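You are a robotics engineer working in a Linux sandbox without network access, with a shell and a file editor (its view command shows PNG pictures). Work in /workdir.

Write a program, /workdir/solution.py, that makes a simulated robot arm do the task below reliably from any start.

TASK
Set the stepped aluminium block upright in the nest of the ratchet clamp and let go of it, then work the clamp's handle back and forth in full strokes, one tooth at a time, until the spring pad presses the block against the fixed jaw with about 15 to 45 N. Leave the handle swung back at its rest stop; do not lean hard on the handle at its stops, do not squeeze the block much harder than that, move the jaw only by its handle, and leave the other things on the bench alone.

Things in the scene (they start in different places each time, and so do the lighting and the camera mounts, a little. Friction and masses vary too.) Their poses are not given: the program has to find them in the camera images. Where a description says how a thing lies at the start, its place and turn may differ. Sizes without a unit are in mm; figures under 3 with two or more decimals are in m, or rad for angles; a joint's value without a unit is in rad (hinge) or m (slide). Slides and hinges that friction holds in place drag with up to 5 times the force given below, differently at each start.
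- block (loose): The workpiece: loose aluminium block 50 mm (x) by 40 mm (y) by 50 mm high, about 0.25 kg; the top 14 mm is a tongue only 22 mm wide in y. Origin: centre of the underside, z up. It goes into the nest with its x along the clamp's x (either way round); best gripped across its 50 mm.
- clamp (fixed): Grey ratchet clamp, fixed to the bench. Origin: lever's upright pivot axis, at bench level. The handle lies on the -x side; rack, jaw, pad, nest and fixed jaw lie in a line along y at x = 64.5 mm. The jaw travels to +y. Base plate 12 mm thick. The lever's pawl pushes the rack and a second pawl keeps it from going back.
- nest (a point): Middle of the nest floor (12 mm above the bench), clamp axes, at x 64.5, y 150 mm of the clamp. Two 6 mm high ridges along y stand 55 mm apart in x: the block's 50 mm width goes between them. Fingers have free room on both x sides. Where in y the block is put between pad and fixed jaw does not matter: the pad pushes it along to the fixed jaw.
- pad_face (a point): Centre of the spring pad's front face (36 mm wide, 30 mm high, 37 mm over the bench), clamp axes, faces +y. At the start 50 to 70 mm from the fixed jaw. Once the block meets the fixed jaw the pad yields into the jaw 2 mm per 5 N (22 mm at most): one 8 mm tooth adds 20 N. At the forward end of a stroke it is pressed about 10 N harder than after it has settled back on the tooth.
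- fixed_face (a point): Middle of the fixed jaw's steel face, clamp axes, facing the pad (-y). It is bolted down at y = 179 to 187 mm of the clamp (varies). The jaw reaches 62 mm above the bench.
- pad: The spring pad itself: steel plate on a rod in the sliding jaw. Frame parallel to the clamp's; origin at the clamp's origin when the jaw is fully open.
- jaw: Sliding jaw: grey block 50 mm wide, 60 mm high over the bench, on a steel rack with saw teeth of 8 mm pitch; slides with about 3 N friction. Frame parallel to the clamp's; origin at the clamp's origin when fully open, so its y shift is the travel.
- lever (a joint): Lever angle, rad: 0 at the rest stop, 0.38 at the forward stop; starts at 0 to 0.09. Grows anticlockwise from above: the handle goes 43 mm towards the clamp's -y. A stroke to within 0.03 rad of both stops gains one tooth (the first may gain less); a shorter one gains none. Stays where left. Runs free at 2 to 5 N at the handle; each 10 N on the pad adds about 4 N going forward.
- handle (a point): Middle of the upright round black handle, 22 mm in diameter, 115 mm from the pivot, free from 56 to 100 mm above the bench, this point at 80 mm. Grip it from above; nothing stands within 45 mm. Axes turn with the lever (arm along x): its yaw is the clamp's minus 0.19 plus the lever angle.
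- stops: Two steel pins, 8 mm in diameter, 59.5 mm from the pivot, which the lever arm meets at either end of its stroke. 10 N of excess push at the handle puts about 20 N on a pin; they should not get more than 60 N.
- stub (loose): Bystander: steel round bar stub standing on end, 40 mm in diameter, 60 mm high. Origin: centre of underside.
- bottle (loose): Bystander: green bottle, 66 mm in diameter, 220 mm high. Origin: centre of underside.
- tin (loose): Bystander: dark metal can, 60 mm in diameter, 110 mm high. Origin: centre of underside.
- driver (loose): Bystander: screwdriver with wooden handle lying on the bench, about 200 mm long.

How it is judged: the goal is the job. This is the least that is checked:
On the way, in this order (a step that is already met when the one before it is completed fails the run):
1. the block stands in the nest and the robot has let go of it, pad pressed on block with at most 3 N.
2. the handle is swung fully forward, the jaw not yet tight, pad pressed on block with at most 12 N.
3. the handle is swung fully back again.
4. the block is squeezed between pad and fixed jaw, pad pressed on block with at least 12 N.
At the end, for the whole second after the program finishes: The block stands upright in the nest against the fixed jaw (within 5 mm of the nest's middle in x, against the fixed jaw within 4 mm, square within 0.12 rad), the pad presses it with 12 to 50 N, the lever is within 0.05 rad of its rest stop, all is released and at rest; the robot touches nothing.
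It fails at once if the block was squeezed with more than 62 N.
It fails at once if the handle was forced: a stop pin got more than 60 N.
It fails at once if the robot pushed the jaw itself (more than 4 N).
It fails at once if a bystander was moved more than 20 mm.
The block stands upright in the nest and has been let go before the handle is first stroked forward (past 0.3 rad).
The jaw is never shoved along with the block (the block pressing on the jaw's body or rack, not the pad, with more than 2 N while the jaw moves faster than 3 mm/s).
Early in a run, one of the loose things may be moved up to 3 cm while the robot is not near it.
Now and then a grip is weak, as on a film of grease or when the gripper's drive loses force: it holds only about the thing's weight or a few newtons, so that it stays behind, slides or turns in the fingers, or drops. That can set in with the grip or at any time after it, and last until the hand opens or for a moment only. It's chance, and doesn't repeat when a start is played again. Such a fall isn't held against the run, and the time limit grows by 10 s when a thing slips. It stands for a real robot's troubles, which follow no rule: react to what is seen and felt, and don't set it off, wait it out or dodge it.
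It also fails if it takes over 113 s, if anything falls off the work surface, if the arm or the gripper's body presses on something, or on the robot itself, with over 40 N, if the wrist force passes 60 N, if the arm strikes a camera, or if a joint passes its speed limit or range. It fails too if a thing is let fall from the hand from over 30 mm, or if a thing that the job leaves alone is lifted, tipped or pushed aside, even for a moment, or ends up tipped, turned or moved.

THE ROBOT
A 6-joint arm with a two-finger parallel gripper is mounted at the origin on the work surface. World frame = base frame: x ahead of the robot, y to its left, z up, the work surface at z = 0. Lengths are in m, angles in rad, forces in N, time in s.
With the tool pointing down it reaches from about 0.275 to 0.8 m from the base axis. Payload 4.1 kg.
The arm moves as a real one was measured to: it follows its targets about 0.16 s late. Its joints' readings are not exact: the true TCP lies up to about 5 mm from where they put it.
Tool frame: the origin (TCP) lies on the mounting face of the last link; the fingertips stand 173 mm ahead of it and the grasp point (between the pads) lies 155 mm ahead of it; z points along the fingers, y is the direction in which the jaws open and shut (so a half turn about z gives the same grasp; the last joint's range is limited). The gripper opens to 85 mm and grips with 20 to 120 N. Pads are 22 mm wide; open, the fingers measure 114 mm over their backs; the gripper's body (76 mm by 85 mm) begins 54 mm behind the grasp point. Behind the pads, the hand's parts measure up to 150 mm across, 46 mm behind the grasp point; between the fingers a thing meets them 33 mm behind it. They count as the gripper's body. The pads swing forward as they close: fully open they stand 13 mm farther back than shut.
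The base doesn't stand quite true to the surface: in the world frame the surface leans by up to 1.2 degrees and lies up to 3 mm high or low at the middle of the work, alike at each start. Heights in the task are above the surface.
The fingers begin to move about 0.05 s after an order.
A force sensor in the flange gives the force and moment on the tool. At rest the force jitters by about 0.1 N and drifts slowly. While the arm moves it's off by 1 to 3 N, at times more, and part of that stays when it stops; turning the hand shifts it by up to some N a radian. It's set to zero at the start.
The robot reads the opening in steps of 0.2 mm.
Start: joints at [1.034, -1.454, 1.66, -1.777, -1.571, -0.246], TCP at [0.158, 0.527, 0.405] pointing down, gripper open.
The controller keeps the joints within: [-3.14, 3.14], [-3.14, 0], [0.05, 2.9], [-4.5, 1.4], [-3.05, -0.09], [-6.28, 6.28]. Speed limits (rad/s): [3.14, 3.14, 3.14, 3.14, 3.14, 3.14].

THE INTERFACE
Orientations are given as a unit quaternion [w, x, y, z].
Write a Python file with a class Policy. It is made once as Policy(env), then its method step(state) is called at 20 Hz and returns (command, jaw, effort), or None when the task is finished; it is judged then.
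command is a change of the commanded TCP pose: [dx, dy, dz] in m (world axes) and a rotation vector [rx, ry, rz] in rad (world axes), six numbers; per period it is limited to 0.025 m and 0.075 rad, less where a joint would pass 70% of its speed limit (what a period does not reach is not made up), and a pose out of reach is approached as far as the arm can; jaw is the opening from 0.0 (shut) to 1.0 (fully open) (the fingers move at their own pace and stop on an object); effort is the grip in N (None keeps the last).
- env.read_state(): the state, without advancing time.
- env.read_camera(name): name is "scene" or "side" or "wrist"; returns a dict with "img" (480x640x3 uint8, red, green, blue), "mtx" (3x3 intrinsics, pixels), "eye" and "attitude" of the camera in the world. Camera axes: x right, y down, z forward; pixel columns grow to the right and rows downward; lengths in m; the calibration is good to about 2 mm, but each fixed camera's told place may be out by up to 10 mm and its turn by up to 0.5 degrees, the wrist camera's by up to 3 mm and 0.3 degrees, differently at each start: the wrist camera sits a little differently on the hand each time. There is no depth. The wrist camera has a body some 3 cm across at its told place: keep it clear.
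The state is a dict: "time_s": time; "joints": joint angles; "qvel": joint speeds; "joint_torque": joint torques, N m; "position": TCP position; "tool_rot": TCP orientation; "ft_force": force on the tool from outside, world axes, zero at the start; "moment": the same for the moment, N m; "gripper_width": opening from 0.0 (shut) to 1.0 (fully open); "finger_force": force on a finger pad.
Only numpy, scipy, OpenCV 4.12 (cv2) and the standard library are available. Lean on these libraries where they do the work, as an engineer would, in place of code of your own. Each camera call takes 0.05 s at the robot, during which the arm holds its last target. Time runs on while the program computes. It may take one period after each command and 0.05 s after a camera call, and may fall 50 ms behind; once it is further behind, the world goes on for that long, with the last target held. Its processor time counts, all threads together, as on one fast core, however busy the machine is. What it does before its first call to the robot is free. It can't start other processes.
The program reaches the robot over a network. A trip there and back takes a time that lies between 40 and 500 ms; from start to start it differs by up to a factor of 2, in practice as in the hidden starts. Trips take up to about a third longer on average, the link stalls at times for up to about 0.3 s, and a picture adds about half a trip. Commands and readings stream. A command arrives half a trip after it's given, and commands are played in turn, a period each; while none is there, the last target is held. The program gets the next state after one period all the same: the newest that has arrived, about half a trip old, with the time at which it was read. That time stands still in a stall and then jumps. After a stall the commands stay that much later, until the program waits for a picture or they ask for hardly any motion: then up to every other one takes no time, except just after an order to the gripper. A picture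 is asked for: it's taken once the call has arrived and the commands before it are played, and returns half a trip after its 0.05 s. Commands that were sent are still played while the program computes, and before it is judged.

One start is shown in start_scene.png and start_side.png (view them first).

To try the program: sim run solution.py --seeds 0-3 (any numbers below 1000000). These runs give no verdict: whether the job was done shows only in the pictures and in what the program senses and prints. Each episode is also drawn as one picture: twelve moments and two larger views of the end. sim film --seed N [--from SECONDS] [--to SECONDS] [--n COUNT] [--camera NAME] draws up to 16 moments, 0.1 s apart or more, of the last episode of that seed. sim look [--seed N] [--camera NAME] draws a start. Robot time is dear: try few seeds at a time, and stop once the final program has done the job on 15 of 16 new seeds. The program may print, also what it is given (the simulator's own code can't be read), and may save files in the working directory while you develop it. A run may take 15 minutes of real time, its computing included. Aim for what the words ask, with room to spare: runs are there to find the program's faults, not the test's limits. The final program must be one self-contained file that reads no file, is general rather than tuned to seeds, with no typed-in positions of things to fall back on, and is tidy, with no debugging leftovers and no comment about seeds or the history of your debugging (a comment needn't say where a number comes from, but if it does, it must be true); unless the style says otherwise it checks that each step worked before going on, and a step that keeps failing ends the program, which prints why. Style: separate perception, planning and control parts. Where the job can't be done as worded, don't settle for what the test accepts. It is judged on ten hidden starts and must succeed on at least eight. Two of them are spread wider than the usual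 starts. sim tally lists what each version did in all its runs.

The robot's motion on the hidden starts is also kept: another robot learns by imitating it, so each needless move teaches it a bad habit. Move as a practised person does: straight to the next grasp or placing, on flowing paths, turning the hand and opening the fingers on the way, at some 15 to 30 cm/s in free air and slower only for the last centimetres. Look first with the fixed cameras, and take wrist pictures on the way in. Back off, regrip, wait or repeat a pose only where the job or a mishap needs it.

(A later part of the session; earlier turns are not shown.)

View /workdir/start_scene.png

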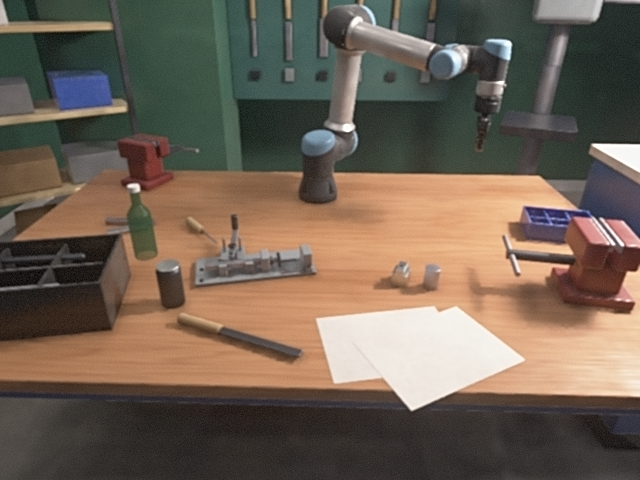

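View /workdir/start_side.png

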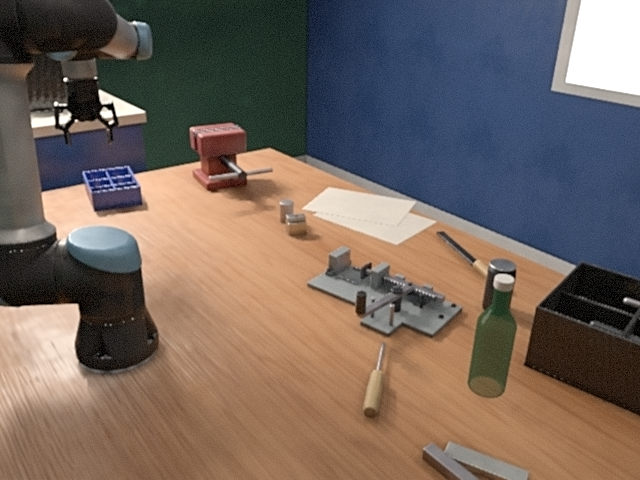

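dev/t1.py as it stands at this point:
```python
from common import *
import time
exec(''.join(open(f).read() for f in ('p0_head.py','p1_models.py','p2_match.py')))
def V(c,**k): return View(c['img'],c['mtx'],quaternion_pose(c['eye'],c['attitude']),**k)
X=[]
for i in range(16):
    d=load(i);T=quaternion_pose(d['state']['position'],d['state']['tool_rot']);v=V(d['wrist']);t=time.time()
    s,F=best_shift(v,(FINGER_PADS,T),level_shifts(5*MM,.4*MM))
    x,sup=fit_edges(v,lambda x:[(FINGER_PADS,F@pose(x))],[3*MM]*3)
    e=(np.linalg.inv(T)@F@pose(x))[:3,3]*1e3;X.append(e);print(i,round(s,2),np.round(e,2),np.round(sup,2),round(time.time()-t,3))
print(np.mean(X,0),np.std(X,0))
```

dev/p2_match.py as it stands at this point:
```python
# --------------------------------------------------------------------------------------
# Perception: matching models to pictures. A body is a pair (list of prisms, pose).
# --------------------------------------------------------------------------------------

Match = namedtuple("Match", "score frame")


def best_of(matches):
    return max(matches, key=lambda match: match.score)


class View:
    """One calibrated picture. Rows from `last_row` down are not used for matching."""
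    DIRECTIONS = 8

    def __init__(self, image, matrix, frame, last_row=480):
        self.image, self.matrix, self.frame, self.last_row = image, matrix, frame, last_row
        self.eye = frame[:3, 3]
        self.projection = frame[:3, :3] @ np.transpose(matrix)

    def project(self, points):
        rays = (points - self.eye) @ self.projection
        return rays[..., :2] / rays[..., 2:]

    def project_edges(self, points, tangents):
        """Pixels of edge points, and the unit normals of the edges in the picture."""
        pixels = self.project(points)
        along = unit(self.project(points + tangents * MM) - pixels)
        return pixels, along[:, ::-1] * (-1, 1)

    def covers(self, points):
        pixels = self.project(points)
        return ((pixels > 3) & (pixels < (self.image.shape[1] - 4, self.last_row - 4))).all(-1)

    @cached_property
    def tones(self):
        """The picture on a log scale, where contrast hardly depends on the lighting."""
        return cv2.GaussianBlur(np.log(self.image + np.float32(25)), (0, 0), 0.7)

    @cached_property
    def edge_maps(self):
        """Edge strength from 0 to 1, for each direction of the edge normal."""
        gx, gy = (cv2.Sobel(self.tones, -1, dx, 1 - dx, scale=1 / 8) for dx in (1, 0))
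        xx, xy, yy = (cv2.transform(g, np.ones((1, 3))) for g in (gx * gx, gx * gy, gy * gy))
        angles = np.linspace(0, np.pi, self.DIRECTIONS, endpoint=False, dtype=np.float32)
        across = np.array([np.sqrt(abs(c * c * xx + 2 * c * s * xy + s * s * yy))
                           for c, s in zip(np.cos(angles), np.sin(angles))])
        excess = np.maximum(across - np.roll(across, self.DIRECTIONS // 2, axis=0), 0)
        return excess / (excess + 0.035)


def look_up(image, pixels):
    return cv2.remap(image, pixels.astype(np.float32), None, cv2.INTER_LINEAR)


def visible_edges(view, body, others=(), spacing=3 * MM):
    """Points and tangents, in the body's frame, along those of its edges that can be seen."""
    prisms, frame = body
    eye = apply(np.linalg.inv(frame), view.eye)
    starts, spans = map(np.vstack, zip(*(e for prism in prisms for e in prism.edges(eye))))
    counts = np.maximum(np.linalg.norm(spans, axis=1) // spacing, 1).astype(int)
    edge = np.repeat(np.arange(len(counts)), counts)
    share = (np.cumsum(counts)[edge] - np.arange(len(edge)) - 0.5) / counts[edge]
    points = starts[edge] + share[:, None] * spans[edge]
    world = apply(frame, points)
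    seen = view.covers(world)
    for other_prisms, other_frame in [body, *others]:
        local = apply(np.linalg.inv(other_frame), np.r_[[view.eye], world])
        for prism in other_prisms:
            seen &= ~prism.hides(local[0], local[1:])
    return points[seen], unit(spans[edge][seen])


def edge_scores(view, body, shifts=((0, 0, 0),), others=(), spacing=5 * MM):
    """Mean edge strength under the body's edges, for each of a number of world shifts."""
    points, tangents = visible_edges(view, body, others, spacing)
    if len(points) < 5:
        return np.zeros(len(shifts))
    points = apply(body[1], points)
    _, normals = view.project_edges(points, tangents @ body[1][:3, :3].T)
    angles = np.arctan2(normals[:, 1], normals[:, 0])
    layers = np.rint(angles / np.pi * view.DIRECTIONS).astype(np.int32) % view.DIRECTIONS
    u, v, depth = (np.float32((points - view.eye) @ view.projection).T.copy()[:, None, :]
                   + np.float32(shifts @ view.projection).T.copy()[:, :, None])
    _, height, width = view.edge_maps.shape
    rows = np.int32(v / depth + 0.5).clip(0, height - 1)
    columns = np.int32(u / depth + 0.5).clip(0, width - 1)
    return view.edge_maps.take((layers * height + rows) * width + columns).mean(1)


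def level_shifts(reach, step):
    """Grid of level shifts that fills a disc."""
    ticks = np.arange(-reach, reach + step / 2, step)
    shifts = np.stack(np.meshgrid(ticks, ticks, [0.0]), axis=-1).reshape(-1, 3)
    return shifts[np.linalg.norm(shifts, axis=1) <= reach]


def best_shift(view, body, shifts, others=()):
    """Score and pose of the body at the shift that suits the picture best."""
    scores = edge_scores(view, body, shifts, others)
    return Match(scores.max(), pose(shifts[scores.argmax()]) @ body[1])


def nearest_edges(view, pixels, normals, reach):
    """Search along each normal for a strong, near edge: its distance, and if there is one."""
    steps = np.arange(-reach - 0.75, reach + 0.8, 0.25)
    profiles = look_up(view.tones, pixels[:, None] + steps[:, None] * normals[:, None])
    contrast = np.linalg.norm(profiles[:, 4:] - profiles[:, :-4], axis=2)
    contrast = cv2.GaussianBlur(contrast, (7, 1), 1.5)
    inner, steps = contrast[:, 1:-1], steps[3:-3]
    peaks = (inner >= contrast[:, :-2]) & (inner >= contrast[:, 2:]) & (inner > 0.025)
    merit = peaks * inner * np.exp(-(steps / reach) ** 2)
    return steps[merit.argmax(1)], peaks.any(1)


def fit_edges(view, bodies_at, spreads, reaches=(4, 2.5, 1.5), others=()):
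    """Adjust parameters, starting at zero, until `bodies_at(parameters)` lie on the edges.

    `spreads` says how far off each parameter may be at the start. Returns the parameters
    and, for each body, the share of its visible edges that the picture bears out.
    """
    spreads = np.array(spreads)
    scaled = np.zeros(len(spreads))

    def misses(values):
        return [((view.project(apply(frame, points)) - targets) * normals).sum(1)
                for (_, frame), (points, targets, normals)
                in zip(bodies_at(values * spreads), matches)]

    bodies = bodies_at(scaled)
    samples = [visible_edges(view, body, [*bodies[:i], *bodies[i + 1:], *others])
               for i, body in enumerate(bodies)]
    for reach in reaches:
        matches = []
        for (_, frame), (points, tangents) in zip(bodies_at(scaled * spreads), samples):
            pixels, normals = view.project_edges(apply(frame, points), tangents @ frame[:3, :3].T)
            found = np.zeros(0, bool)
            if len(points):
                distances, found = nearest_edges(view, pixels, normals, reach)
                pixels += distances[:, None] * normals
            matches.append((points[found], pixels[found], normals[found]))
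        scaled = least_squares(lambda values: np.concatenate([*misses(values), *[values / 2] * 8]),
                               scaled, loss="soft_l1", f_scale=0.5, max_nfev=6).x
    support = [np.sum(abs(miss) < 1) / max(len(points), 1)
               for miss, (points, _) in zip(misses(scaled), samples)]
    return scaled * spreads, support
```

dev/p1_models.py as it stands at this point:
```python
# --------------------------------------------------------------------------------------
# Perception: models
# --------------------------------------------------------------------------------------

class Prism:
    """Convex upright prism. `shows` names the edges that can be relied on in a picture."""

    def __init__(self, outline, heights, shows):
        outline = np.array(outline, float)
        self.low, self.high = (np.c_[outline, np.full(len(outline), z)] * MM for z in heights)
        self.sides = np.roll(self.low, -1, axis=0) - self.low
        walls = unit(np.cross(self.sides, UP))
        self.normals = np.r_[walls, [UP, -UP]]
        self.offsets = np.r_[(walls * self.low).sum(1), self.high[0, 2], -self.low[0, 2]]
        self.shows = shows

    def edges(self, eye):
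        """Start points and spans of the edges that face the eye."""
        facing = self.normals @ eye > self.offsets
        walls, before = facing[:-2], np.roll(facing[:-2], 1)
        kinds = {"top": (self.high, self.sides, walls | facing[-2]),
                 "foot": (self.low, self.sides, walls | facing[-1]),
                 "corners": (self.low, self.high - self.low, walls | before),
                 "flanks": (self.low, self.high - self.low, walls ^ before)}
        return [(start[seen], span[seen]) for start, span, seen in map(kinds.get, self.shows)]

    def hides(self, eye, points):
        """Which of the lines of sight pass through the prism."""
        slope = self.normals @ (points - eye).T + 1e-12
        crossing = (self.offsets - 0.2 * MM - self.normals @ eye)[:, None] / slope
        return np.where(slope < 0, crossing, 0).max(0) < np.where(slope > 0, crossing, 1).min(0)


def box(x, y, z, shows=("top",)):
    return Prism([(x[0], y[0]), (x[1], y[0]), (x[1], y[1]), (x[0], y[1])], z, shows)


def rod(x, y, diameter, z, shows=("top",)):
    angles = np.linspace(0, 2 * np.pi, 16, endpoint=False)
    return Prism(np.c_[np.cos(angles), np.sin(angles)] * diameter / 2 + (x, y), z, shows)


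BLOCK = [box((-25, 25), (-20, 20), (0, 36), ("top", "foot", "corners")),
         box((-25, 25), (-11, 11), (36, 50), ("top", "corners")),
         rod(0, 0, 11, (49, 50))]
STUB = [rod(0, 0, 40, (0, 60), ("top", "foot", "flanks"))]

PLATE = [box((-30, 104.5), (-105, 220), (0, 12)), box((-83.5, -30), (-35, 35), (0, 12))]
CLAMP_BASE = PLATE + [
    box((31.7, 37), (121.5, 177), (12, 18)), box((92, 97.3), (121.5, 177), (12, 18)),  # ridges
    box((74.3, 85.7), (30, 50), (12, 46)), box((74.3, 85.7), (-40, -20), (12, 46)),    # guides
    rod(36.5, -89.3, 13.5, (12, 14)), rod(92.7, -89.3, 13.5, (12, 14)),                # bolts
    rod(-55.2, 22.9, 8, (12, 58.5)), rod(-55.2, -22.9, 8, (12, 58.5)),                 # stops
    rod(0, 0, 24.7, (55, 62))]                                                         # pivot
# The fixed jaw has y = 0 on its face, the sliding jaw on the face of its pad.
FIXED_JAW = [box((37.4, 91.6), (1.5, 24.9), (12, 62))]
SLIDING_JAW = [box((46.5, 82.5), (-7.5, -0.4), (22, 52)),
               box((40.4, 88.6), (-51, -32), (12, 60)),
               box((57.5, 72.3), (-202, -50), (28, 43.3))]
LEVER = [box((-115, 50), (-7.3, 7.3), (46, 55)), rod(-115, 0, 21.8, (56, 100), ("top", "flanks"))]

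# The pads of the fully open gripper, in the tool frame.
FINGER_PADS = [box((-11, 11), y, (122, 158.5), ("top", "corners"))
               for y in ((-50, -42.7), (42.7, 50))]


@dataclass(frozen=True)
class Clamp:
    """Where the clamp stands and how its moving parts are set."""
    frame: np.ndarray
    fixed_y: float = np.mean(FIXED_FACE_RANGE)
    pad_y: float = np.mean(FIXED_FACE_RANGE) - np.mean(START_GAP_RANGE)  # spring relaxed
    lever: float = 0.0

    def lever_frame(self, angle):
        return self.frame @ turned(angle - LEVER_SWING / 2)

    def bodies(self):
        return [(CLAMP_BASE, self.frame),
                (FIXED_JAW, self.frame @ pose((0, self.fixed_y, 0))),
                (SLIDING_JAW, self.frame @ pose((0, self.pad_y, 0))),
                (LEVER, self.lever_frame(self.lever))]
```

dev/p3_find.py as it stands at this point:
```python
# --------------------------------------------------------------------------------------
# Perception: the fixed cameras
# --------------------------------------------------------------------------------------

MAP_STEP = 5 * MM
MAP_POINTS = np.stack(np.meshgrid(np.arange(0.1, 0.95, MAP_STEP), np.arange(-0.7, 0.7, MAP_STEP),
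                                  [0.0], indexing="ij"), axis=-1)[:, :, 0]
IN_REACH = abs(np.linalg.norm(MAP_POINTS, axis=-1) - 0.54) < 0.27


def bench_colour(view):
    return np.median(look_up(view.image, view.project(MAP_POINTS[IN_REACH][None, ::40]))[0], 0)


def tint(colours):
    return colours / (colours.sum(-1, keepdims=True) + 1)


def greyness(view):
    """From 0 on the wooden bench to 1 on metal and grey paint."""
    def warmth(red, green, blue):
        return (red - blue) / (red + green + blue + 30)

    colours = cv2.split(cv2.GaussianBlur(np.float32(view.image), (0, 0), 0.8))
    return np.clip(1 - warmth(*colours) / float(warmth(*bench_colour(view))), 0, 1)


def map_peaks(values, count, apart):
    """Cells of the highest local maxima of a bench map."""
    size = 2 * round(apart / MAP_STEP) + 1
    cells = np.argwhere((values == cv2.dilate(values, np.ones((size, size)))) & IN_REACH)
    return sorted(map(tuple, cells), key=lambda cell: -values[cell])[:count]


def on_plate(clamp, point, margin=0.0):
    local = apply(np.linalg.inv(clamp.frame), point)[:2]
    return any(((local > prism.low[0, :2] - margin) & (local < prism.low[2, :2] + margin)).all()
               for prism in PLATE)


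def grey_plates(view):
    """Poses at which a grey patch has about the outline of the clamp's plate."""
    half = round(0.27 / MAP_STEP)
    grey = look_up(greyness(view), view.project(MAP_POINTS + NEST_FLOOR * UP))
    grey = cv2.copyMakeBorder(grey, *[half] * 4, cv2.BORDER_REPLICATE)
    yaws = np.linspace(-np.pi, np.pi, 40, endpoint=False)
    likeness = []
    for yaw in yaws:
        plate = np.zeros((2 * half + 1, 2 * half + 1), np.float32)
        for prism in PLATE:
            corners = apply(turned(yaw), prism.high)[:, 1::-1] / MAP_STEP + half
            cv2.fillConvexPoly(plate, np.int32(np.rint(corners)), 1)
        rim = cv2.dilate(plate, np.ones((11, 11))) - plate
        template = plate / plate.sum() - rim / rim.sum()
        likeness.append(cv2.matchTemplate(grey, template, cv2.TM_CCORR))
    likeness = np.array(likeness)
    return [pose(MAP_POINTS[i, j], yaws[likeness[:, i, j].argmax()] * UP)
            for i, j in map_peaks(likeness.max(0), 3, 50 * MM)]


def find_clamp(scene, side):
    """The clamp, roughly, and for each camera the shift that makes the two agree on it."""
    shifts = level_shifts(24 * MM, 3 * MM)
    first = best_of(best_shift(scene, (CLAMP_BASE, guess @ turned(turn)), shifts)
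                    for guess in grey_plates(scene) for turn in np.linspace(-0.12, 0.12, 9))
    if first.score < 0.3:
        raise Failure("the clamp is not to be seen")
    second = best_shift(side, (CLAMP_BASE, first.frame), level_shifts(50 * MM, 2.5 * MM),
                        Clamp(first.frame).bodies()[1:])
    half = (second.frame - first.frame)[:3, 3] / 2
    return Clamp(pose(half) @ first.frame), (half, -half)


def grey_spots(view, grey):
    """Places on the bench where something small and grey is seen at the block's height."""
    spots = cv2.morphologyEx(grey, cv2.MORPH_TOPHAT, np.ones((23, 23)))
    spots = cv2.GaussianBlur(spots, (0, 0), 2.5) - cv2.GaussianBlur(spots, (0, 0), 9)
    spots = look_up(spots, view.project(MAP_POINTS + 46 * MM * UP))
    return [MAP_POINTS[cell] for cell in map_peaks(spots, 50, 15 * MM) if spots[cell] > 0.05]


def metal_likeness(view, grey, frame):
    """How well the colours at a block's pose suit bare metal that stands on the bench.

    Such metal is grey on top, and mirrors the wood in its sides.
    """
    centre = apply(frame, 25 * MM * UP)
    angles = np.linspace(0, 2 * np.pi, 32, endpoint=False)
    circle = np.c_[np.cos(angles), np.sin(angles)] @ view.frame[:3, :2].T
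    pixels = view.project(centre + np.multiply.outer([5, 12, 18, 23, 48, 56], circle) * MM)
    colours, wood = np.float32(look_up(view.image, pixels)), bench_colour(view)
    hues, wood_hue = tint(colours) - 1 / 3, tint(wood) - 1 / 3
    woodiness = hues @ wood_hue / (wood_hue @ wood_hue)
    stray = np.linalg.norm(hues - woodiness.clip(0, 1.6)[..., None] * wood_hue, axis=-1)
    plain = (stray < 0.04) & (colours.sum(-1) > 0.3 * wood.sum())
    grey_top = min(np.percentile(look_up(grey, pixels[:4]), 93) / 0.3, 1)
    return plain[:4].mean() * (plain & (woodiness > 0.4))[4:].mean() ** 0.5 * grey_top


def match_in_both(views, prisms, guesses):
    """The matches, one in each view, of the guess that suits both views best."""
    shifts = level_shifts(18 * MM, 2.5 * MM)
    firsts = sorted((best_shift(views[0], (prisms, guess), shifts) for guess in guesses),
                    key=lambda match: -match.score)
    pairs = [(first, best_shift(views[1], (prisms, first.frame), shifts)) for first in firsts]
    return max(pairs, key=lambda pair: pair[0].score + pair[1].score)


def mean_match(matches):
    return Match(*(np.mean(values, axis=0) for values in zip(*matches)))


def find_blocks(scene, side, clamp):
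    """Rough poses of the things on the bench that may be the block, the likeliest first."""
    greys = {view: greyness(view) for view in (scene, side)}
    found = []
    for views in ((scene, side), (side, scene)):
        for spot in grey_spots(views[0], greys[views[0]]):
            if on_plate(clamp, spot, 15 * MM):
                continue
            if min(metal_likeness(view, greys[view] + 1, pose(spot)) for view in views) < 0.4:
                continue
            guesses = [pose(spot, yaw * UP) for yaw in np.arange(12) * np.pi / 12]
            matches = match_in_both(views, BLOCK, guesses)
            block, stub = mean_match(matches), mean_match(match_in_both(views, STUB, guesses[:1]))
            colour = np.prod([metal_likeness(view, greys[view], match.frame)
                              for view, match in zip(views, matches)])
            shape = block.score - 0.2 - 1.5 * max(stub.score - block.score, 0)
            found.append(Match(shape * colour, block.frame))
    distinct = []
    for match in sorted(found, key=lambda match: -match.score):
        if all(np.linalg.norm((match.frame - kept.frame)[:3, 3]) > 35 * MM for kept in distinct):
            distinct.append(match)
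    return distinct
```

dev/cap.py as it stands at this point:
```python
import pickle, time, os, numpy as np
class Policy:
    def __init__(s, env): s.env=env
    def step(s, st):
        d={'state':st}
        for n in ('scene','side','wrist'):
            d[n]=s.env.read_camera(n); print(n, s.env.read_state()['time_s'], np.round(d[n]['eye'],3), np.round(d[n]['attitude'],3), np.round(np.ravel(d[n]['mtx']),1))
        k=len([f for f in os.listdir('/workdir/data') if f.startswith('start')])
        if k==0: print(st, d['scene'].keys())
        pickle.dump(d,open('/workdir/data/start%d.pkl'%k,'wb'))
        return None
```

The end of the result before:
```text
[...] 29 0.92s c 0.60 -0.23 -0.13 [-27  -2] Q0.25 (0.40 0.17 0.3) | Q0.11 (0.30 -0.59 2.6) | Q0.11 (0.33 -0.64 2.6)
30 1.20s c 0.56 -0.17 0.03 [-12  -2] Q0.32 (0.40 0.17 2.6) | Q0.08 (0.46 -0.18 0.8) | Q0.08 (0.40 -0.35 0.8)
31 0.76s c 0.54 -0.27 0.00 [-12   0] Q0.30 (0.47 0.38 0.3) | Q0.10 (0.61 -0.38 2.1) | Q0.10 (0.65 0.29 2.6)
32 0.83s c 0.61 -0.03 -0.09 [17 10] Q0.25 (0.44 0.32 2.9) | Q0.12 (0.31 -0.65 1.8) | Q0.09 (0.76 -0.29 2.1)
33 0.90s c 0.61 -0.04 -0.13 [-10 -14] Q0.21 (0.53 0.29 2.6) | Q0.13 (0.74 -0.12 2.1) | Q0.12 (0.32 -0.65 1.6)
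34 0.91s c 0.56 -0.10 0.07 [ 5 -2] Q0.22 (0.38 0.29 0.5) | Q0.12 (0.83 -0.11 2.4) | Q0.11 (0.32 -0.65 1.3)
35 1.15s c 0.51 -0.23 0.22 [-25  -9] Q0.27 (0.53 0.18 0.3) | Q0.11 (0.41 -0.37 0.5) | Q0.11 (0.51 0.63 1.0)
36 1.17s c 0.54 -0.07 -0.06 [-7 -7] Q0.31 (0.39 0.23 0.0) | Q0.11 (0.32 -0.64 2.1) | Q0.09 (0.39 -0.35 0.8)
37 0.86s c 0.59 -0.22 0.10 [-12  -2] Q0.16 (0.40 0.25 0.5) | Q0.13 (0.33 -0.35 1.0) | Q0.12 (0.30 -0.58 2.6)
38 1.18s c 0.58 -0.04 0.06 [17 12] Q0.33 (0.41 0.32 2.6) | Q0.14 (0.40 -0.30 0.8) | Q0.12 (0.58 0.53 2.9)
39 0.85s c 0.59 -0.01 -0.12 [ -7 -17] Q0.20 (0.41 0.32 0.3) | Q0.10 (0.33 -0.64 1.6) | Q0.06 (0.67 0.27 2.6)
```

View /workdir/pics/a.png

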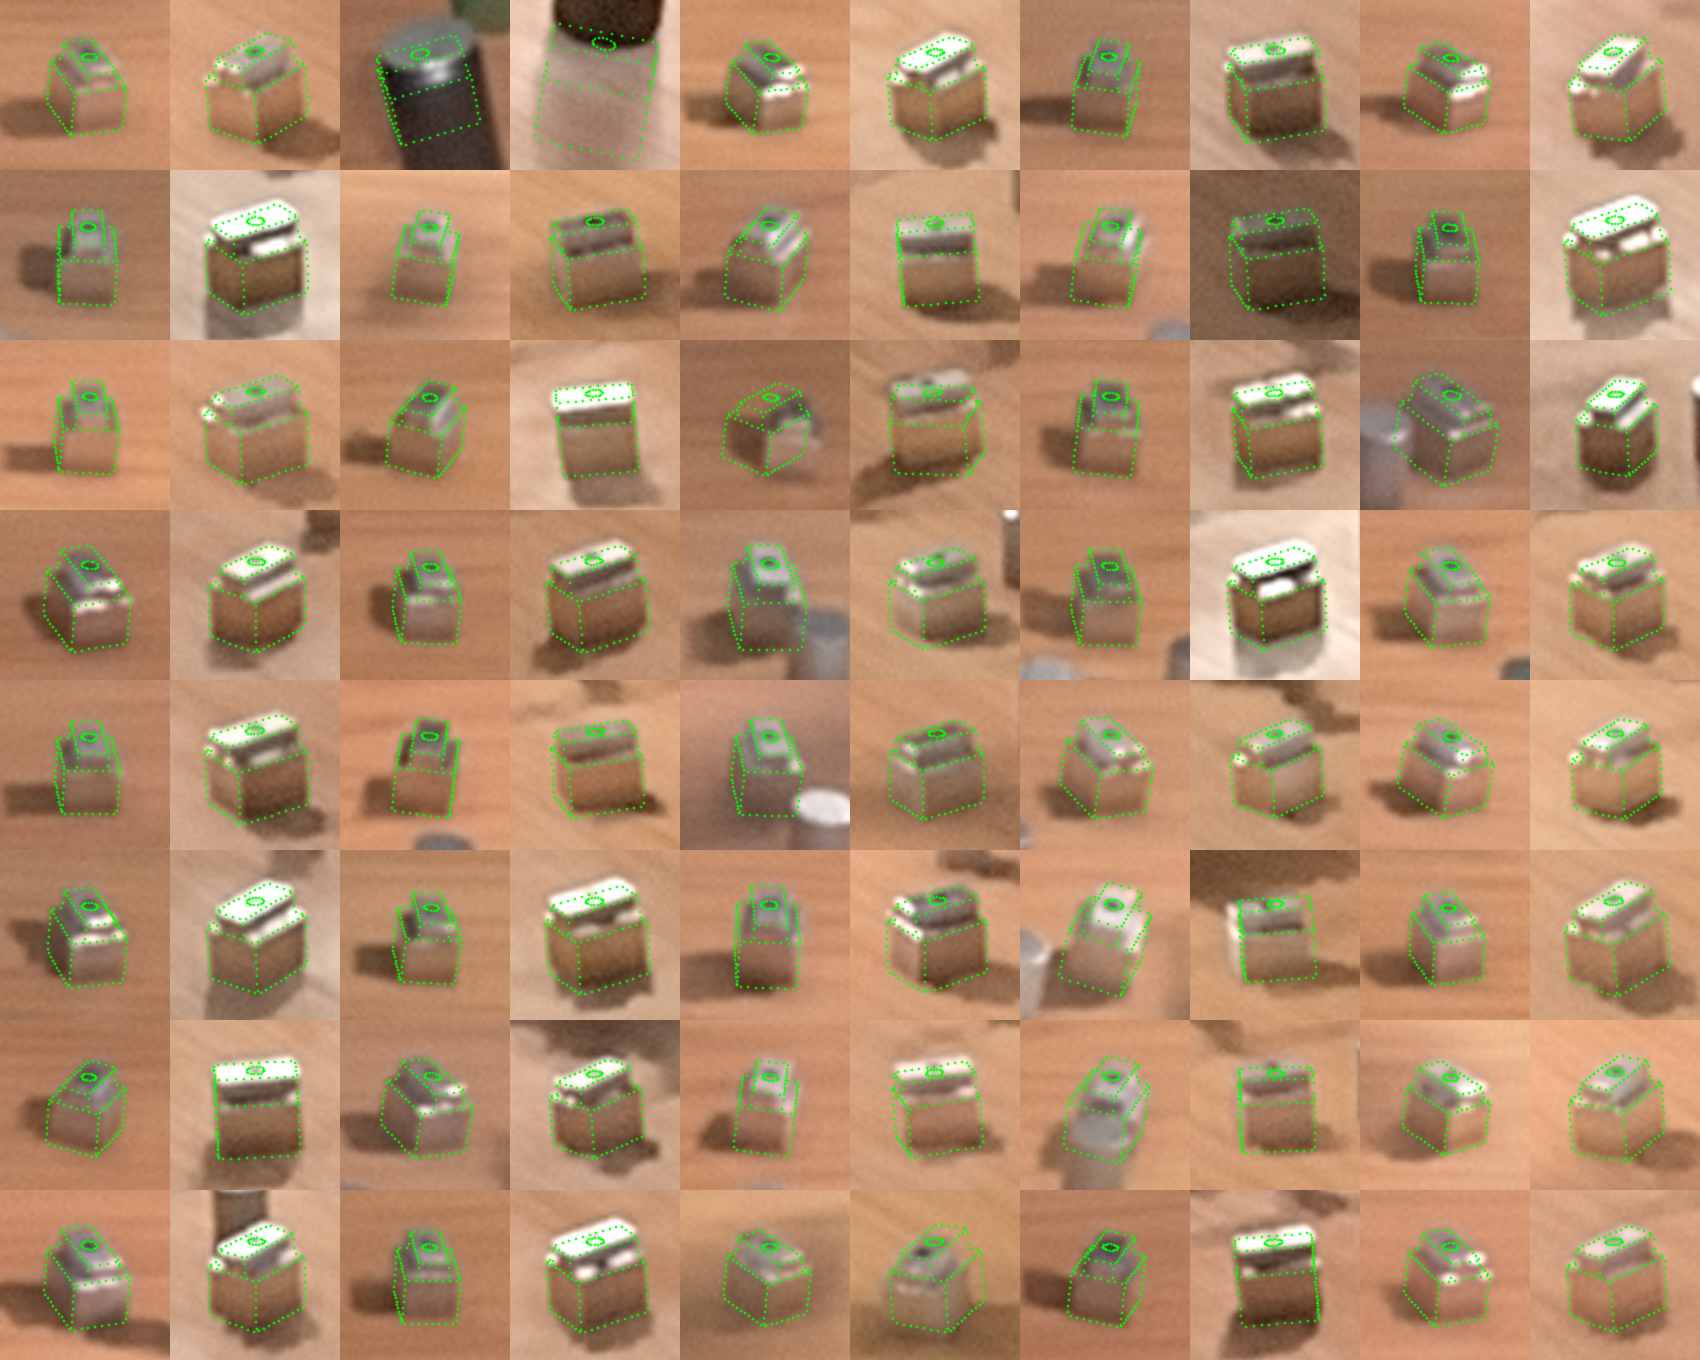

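```bash
cd /workdir/dev; python3 - <<'E'
s=open('p2_match.py').read()
s=s.replace('''"""One calibrated picture. Rows from `last_row` down are not used for matching."""''','''"""One calibrated picture. `blockers` are bodies known to stand in front of the lens."""''')
s=s.replace("frame, last_row=480):","frame, blockers=()):").replace("self.last_row = image, matrix, frame, last_row","self.blockers = image, matrix, frame, blockers")
s=s.replace("(pixels < (self.image.shape[1] - 4, self.last_row - 4))","(pixels < np.subtract(self.image.shape[1::-1], 4))")
s=s.replace("in [body, *others]:","in [body, *others, *view.blockers]:")
s=s.replace('''    def project(self''','''    def reduced(self, factor):
        """The same view at a lower resolution, for coarse searches."""
        image = cv2.resize(self.image, None, None, 1 / factor, 1 / factor, cv2.INTER_AREA)
        matrix = np.diag([1 / factor, 1 / factor, 1]) @ self.matrix
        matrix[:2, 2] += 0.5 / factor - 0.5
        return View(image, matrix, self.frame, self.blockers)

    def project(self''')
open('p2_match.py','w').write(s)
s=open('p1_models.py').read()
s=s.replace('''

@dataclass(frozen=True)
class Clamp''','''

def hand_outline(opening):
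    """Generous hull of the gripper, in the tool frame, for what it hides from the camera."""
    inner = opening / MM / 2 - 2
    return [box((-42, 42), (-45, 45), (0, 102))] + [
        box((-half, half), sorted((side * near, side * (inner + thickness))), (90, length))
        for side in (-1, 1)
        for half, near, thickness, length in ((14, inner, 24, 175), (22, inner - 4, 55, 132))]


@dataclass(frozen=True)
class Clamp''')
open('p1_models.py','w').write(s)
s=open('p3_find.py').read()
s=s.replace("for first in firsts]","\n             for first in firsts[:4]]").replace("shifts)) \n","shifts))\n").replace("0.3 * wood.sum()","0.4 * wood.sum()")
open('p3_find.py','w').write(s)
E
cat > p4_wrist.py <<'E'
# --------------------------------------------------------------------------------------
# Perception: the wrist camera
# --------------------------------------------------------------------------------------

def wrist_mount_error(view, tool):
    """How far, in tool axes, the camera sits from its told place, going by the open pads."""
    start = best_shift(view, (FINGER_PADS, tool), level_shifts(5 * MM, 0.4 * MM)).frame
    shift, (support,) = fit_edges(view, lambda x: [(FINGER_PADS, start @ pose(x))], [3 * MM] * 3)
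    if support < 0.3:
        return np.zeros(3)
    return -apply(np.linalg.inv(tool) @ start, shift)


def refine_block(view, frame, others=()):
    """Fit a block's place and yaw. The score is the edge strength under the fitted model."""
    def placed(x):
        return pose(frame[:3, 3] + x[:3], x[3] * UP) @ pose(-frame[:3, 3]) @ frame

    x, _ = fit_edges(view, lambda x: [(BLOCK, placed(x))], [5 * MM, 5 * MM, 4 * MM, 0.2],
                     others=others)
    return Match(edge_scores(view, (BLOCK, placed(x)), others=others)[0], placed(x))


def locate_block(view, near, reach):
    """The block standing on the bench within reach of a point."""
    coarse, shifts = view.reduced(3), level_shifts(reach, 2.5 * MM)
    guesses = [best_shift(coarse, (BLOCK, pose(near, yaw * UP)), shifts)
               for yaw in np.arange(20) * np.pi / 20]
    guesses.sort(key=lambda match: -match.score)
    close = level_shifts(8 * MM, 1 * MM)
    return best_of(refine_block(view, best_shift(coarse, (BLOCK, guess.frame), close).frame)
                   for guess in guesses[:3])


def locate_held_block(view, tool, held):
    """The block's pose in the tool frame. The pads leave it free only in their own plane."""
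    hinge = pose(GRASP_DEPTH * UP)

    def slipped(x):
        return hinge @ pose((x[0], 0, x[1]), (0, x[2], 0)) @ np.linalg.inv(hinge)

    coarse = view.reduced(4)
    shifts = level_shifts(24 * MM, 1.5 * MM)[:, (0, 2, 1)] * (0.4, 1, 1) + 12 * MM * UP
    start = best_of(best_shift(coarse, (BLOCK, tool @ slipped((0, 0, tilt)) @ held),
                               shifts @ tool[:3, :3].T) for tilt in np.linspace(-0.4, 0.4, 9))
    start = np.linalg.inv(tool) @ start.frame
    x, (support,) = fit_edges(view, lambda x: [(BLOCK, tool @ slipped(x) @ start)],
                              [3 * MM, 3 * MM, 0.1], reaches=(6, 4, 2))
    return Match(support, slipped(x) @ start)


def scan_part(view, clamp, field, values, body_index):
    """The clamp with one moving part set to the value that suits the picture best."""
    def score(option):
        return edge_scores(view, option.bodies()[body_index])[0]

    return max((replace(clamp, **{field: value}) for value in values), key=score)


def locate_clamp(view, clamp, reach, others=()):
    """The clamp fitted to a close picture, and how well each of its bodies was borne out."""
    coarse, shifts = view.reduced(3), level_shifts(reach, 2 * MM)
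    nest = pose((NEST_X, clamp.fixed_y, 0))
    frame = best_of(
        best_shift(coarse, (CLAMP_BASE, clamp.frame @ nest @ turned(turn) @ np.linalg.inv(nest)),
                   shifts, [*clamp.bodies()[1:], *others])
        for turn in np.linspace(-2, 2, 7) * reach).frame
    clamp = replace(clamp, frame=frame)

    def moved(x):
        return replace(clamp, frame=clamp.frame @ nest @ pose(x[:3], x[3:6]) @ np.linalg.inv(nest))

    def adjusted(x):
        return replace(moved(x), fixed_y=clamp.fixed_y + x[6], pad_y=clamp.pad_y + x[7],
                       lever=clamp.lever + x[8])

    spreads = [8 * MM] * 3 + [0.02, 0.02, 0.05]
    x, _ = fit_edges(view, lambda x: moved(x).bodies()[:1], spreads, (8, 5, 3),
                     [*clamp.bodies()[1:], *others])
    clamp = moved(x)
    clamp = scan_part(view, clamp, "fixed_y", np.linspace(*FIXED_FACE_RANGE, 11), 1)
    gaps = np.linspace(START_GAP_RANGE[0] - 2 * MM, START_GAP_RANGE[1] + 2 * MM, 28)
    clamp = scan_part(view, clamp, "pad_y", clamp.fixed_y - gaps, 2)
    clamp = scan_part(view, clamp, "lever", np.linspace(0, LEVER_SWING, 28), 3)
    x, support = fit_edges(view, lambda x: adjusted(x).bodies(), spreads + [3 * MM, 3 * MM, 0.05],
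                           (2.5, 1.5), others)
    return adjusted(x), support


E
cat > p5_plan.py <<'E'
# --------------------------------------------------------------------------------------
# Planning
# --------------------------------------------------------------------------------------

SPEED = 0.28
ACCELERATION = 0.8
TURN_RADIUS = 0.22              # a turn of the hand takes as long as this much travel per radian
POINTING_DOWN = pose(rotvec=(np.pi, 0, 0))
BLOCK_GRIP_HEIGHT = 29 * MM
HANDLE_GRIP_HEIGHT = 84 * MM


def tool_at(frame, point, yaw):
    """Tool pose, pointing down in a frame, that has its grasp point at the point."""
    return frame @ pose(point, yaw * UP) @ POINTING_DOWN @ pose(-GRASP_DEPTH * UP)


def handle_pose(clamp, angle):
    return tool_at(clamp.lever_frame(angle), (-LEVER_ARM, 0, HANDLE_GRIP_HEIGHT), 0)


def schedule(distances, limits, acceleration=ACCELERATION):
    """Distance gone after each period, from rest to rest, within the speed limits."""
    limits = np.r_[0, limits[1:-1], 0]
    speeds = np.sqrt((limits ** 2 + 2 * acceleration * abs(distances[:, None] - distances)).min(1))
    times = np.r_[0, np.cumsum(2 * np.diff(distances) / (speeds[1:] + speeds[:-1] + 1e-9))]
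    ticks = np.linspace(0, times[-1], int(times[-1] / PERIOD) + 2)[1:]
    return np.interp(ticks, times, distances)


def flowing_path(start, end, via=(), turning=(0, 1), slow=()):
    """Tool poses, one per period, along a spline that rounds off the corners `via`.

    The hand turns within the share `turning` of the way. Each (distance, speed) in `slow`
    limits the speed over that last stretch.
    """
    corners = np.array([start[:3, 3], *via, end[:3, 3]])
    degree = min(len(corners) - 1, 2)
    knots = np.r_[[0] * degree, np.linspace(0, 1, len(corners) - degree + 1), [1] * degree]
    curve = BSpline(knots, corners, degree)
    turn = turn_between(start, end)

    def turned_share(u):
        return np.sin(np.interp(u, turning, (0, np.pi / 2))) ** 2

    u = np.linspace(0, 1, 300)
    steps = np.diff(np.c_[curve(u), turned_share(u) * np.linalg.norm(turn) * TURN_RADIUS], axis=0)
    lengths = np.linalg.norm(steps, axis=1) + 1e-9
    distances = np.r_[0, np.cumsum(lengths)]
    bend = np.linalg.norm(np.diff(unit(steps), axis=0), axis=1) / lengths[1:]
    limits = np.minimum(np.sqrt(ACCELERATION / (np.r_[0, bend, 0] + 1e-9)), SPEED)
    for stretch, speed in slow:
        limits = np.where(distances > distances[-1] - stretch, np.minimum(limits, speed), limits)
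    attitude = pose(-start[:3, 3]) @ start
    return [pose(curve(at), turn * turned_share(at)) @ attitude
            for at in np.interp(schedule(distances, limits), distances, u)]


E
cat > exp1.py <<'E'
import pickle,os
class Policy:
    def __init__(s, env): s.env=env; s.g=s.run(); s.log=[]; s.pics=[]; s.jaw=1.; s.eff=60; s.tag=''; s.ang=np.nan; s.me=np.zeros(3)
    def step(s, st):
        s.st=st
        r=next(s.g,None); s.log.append((st,s.T.copy(),s.jaw,s.tag,s.ang))
        if r is None: pickle.dump((s.pics,s.log,s.clamp),open('/workdir/data/exp%d.pkl'%len([f for f in os.listdir('/workdir/data') if f.startswith('exp')]),'wb'))
        return r
    def go(s,T):
        c=np.r_[(T-s.T)[:3,3],turn_between(s.T,T)]; s.T=T; return c,s.jaw,s.eff
    def follow(s,P):
        for T in P: yield s.go(T)
    def look(s,n):
        c=s.env.read_camera(n); F=quaternion_pose(c['eye'],c['attitude']); v=View(c['img'],c['mtx'],F)
        if n=='wrist' and hasattr(s,'mount'):
            tool=F@np.linalg.inv(s.mount); v=View(c['img'],c['mtx'],tool@pose(s.me)@s.mount,[(hand_outline(s.st['gripper_width']*.085),tool)]); v.tool=tool
        s.pics.append((n,c['img'],c['mtx'],v.frame.copy(),getattr(v,'tool',None),s.st['gripper_width']*.085)); return v
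    def run(s):
        s.T=quaternion_pose(s.st['position'],s.st['tool_rot'])
        w=s.look('wrist');a=s.look('scene');b=s.look('side')
        s.me=wrist_mount_error(w,s.T); s.mount=np.linalg.inv(s.T)@w.frame
        c,sh=find_clamp(a,b);a.eye+=sh[0];b.eye+=sh[1]
        B=find_blocks(a,b,c)[0].frame
        def grasp(B): return min((tool_at(B,BLOCK_GRIP_HEIGHT*UP,y) for y in (np.pi/2,-np.pi/2)),key=lambda T:np.linalg.norm(turn_between(s.T,T)))
        s.jaw=.8; s.tag='toblock'
        yield from s.follow(flowing_path(s.T,grasp(B)@pose((-.015,0,-.09))))
        m=locate_block(s.look('wrist'),B[:3,3],.06); print('block',m.score,m.frame[:3,3],B[:3,3],yaw_of(m.frame))
        G=grasp(m.frame); held=np.linalg.inv(G)@m.frame; s.tag='down'
        yield from s.follow(flowing_path(s.T,G,[G[:3,3]+.065*UP,G[:3,3]+.03*UP],(0,.5),[(.01,.06)]))
        s.jaw=0; s.tag='close'
        yield from s.follow([s.T]*14)
        N=tool_at(c.frame,(NEST_X,.155,.115),np.pi/2); s.tag='carry'
        yield from s.follow(flowing_path(s.T,N,[G[:3,3]+.09*UP,G[:3,3]+.09*UP+.06*unit(N[:3,3]-G[:3,3])*(1,1,0)],(.4,1)))
        v=s.look('wrist'); h=locate_held_block(v,v.tool,held); print('held',h.score,(h.frame-held)[:3,3],turn_between(held,h.frame))
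        c0=c;c,sup=locate_clamp(v,c,.04,[(BLOCK,v.tool@held)]); print('clamp',np.round(sup,2),c.frame[:3,3],c0.frame[:3,3],c.frame[:3,2],yaw_of(c.frame),c.fixed_y,c.pad_y,c.lever); s.clamp=c
        if sup[0]<.5: return
        Bn=c.frame@pose((NEST_X,c.fixed_y-.0245,NEST_FLOOR))
        P=tool_at(Bn,(BLOCK_GRIP_HEIGHT-.004)*UP,np.pi/2); s.tag='place'; f0=s.st['ft_force']
        for T in flowing_path(s.T,P,[P[:3,3]+.072*UP,P[:3,3]+.05*UP],(0,.5),[(.05,.1),(.009,.006)]):
            yield s.go(T)
            if (s.st['ft_force']-f0)[2]>6: break
        yield from s.follow([s.T]*8)
        s.jaw=.75; s.tag='open'
        yield from s.follow([s.T]*10)
        L=tool_at(c.frame,(-.045,.035,.19),0); s.tag='tohandle'
        yield from s.follow(flowing_path(s.T,L,[s.T[:3,3]+.03*UP,s.T[:3,3]+.11*UP],(.35,1)))
        v=s.look('wrist'); c,sup=locate_clamp(v,c,.008,[(BLOCK,Bn)]); print('clamp',np.round(sup,2),c.frame[:3,3],c.frame[:3,2],yaw_of(c.frame),c.fixed_y,c.pad_y,c.lever); s.clamp=c
        m=refine_block(v,Bn,c.bodies()); print('nest',m.score,(np.linalg.inv(c.frame)@m.frame)[:3,3])
        if sup[0]<.5: return
        H=handle_pose(c,c.lever); s.jaw=.5; s.tag='downh'
        yield from s.follow(flowing_path(s.T,H,[H[:3,3]+.07*UP,H[:3,3]+.02*UP],(0,.5),[(.01,.06)]))
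        s.jaw=0; s.tag='closeh'; s.ang=c.lever
        yield from s.follow([s.T]*16)
        f0=s.log[-16][0]['ft_force']
        def sweep(to,rate,lim):
            d=np.sign(to-s.ang)
            while (to-s.ang)*d>1e-6:
                s.ang+=d*min(rate*.05,abs(to-s.ang)); yield s.go(handle_pose(c,s.ang))
                if d*(s.st['ft_force']-f0)@c.lever_frame(s.ang)[:3,1]>lim: break
        s.tag='stroke'
        for k in range(4):
            if c.pad_y+.008*(k+1)+.04-c.fixed_y>.017: break
            yield from sweep(.35,.3,35); yield from sweep(.40 if k==0 else .375,.03,13 if k==0 else 35); yield from s.follow([s.T]*8)
            yield from sweep(.03,.3,25); yield from sweep(-.02,.03,9); yield from s.follow([s.T]*8); s.look('scene'); s.look('wrist')
        s.jaw=.5; s.tag='end'
        yield from s.follow([s.T]*10)
        yield from s.follow(flowing_path(s.T,L,[s.T[:3,3]+.03*UP,s.T[:3,3]+.09*UP],(.35,1))); s.look('wrist')
E
cat p[0-5]_*.py exp1.py > run_exp.py; cd ..; sim run dev/run_exp.py --seeds 0
```

```text
seed 0: ran (44.43 s, 0.68 s of it while the program computed)
  peaks (forces smoothed over 0.04 s; joint_speed as a share of its limit): {'wrist_N': 46.32, 'joint_speed': 0.36}
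  printed:
    block 0.7390386 [ 0.45515346  0.17651926 -0.00313139] [0.43925 0.16675 0.     ] 0.32178836049080656
    held 0.975 [-1.81802258e-02 -1.11022302e-16 -5.62435633e-03] [ 6.08201525e-19 -4.80962360e-01  4.88064009e-17]
    clamp [0.91 0.54 0.   0.  ] [ 0.58769126 -0.18458988  0.00453875] [ 0.56775 -0.19     0.     ] [-0.01367246  0.01320453  0.99981934] -0.23990289367486692 0.18515811348128253 0.13740000000000002 0.0
    clamp [0.95 0.82 0.95 0.94] [ 0.58790295 -0.18471105  0.00252117] [-0.02366363  0.00234748  0.99971722] -0.2401502369747174 0.18620872434519378 0.1278652556674153 0.05422103875180727
    nest 0.7848734 [0.06529422 0.1625508  0.00998295]
seed 0 drawn, picture: /workdir/pics/film_42_0.png
1 run
```

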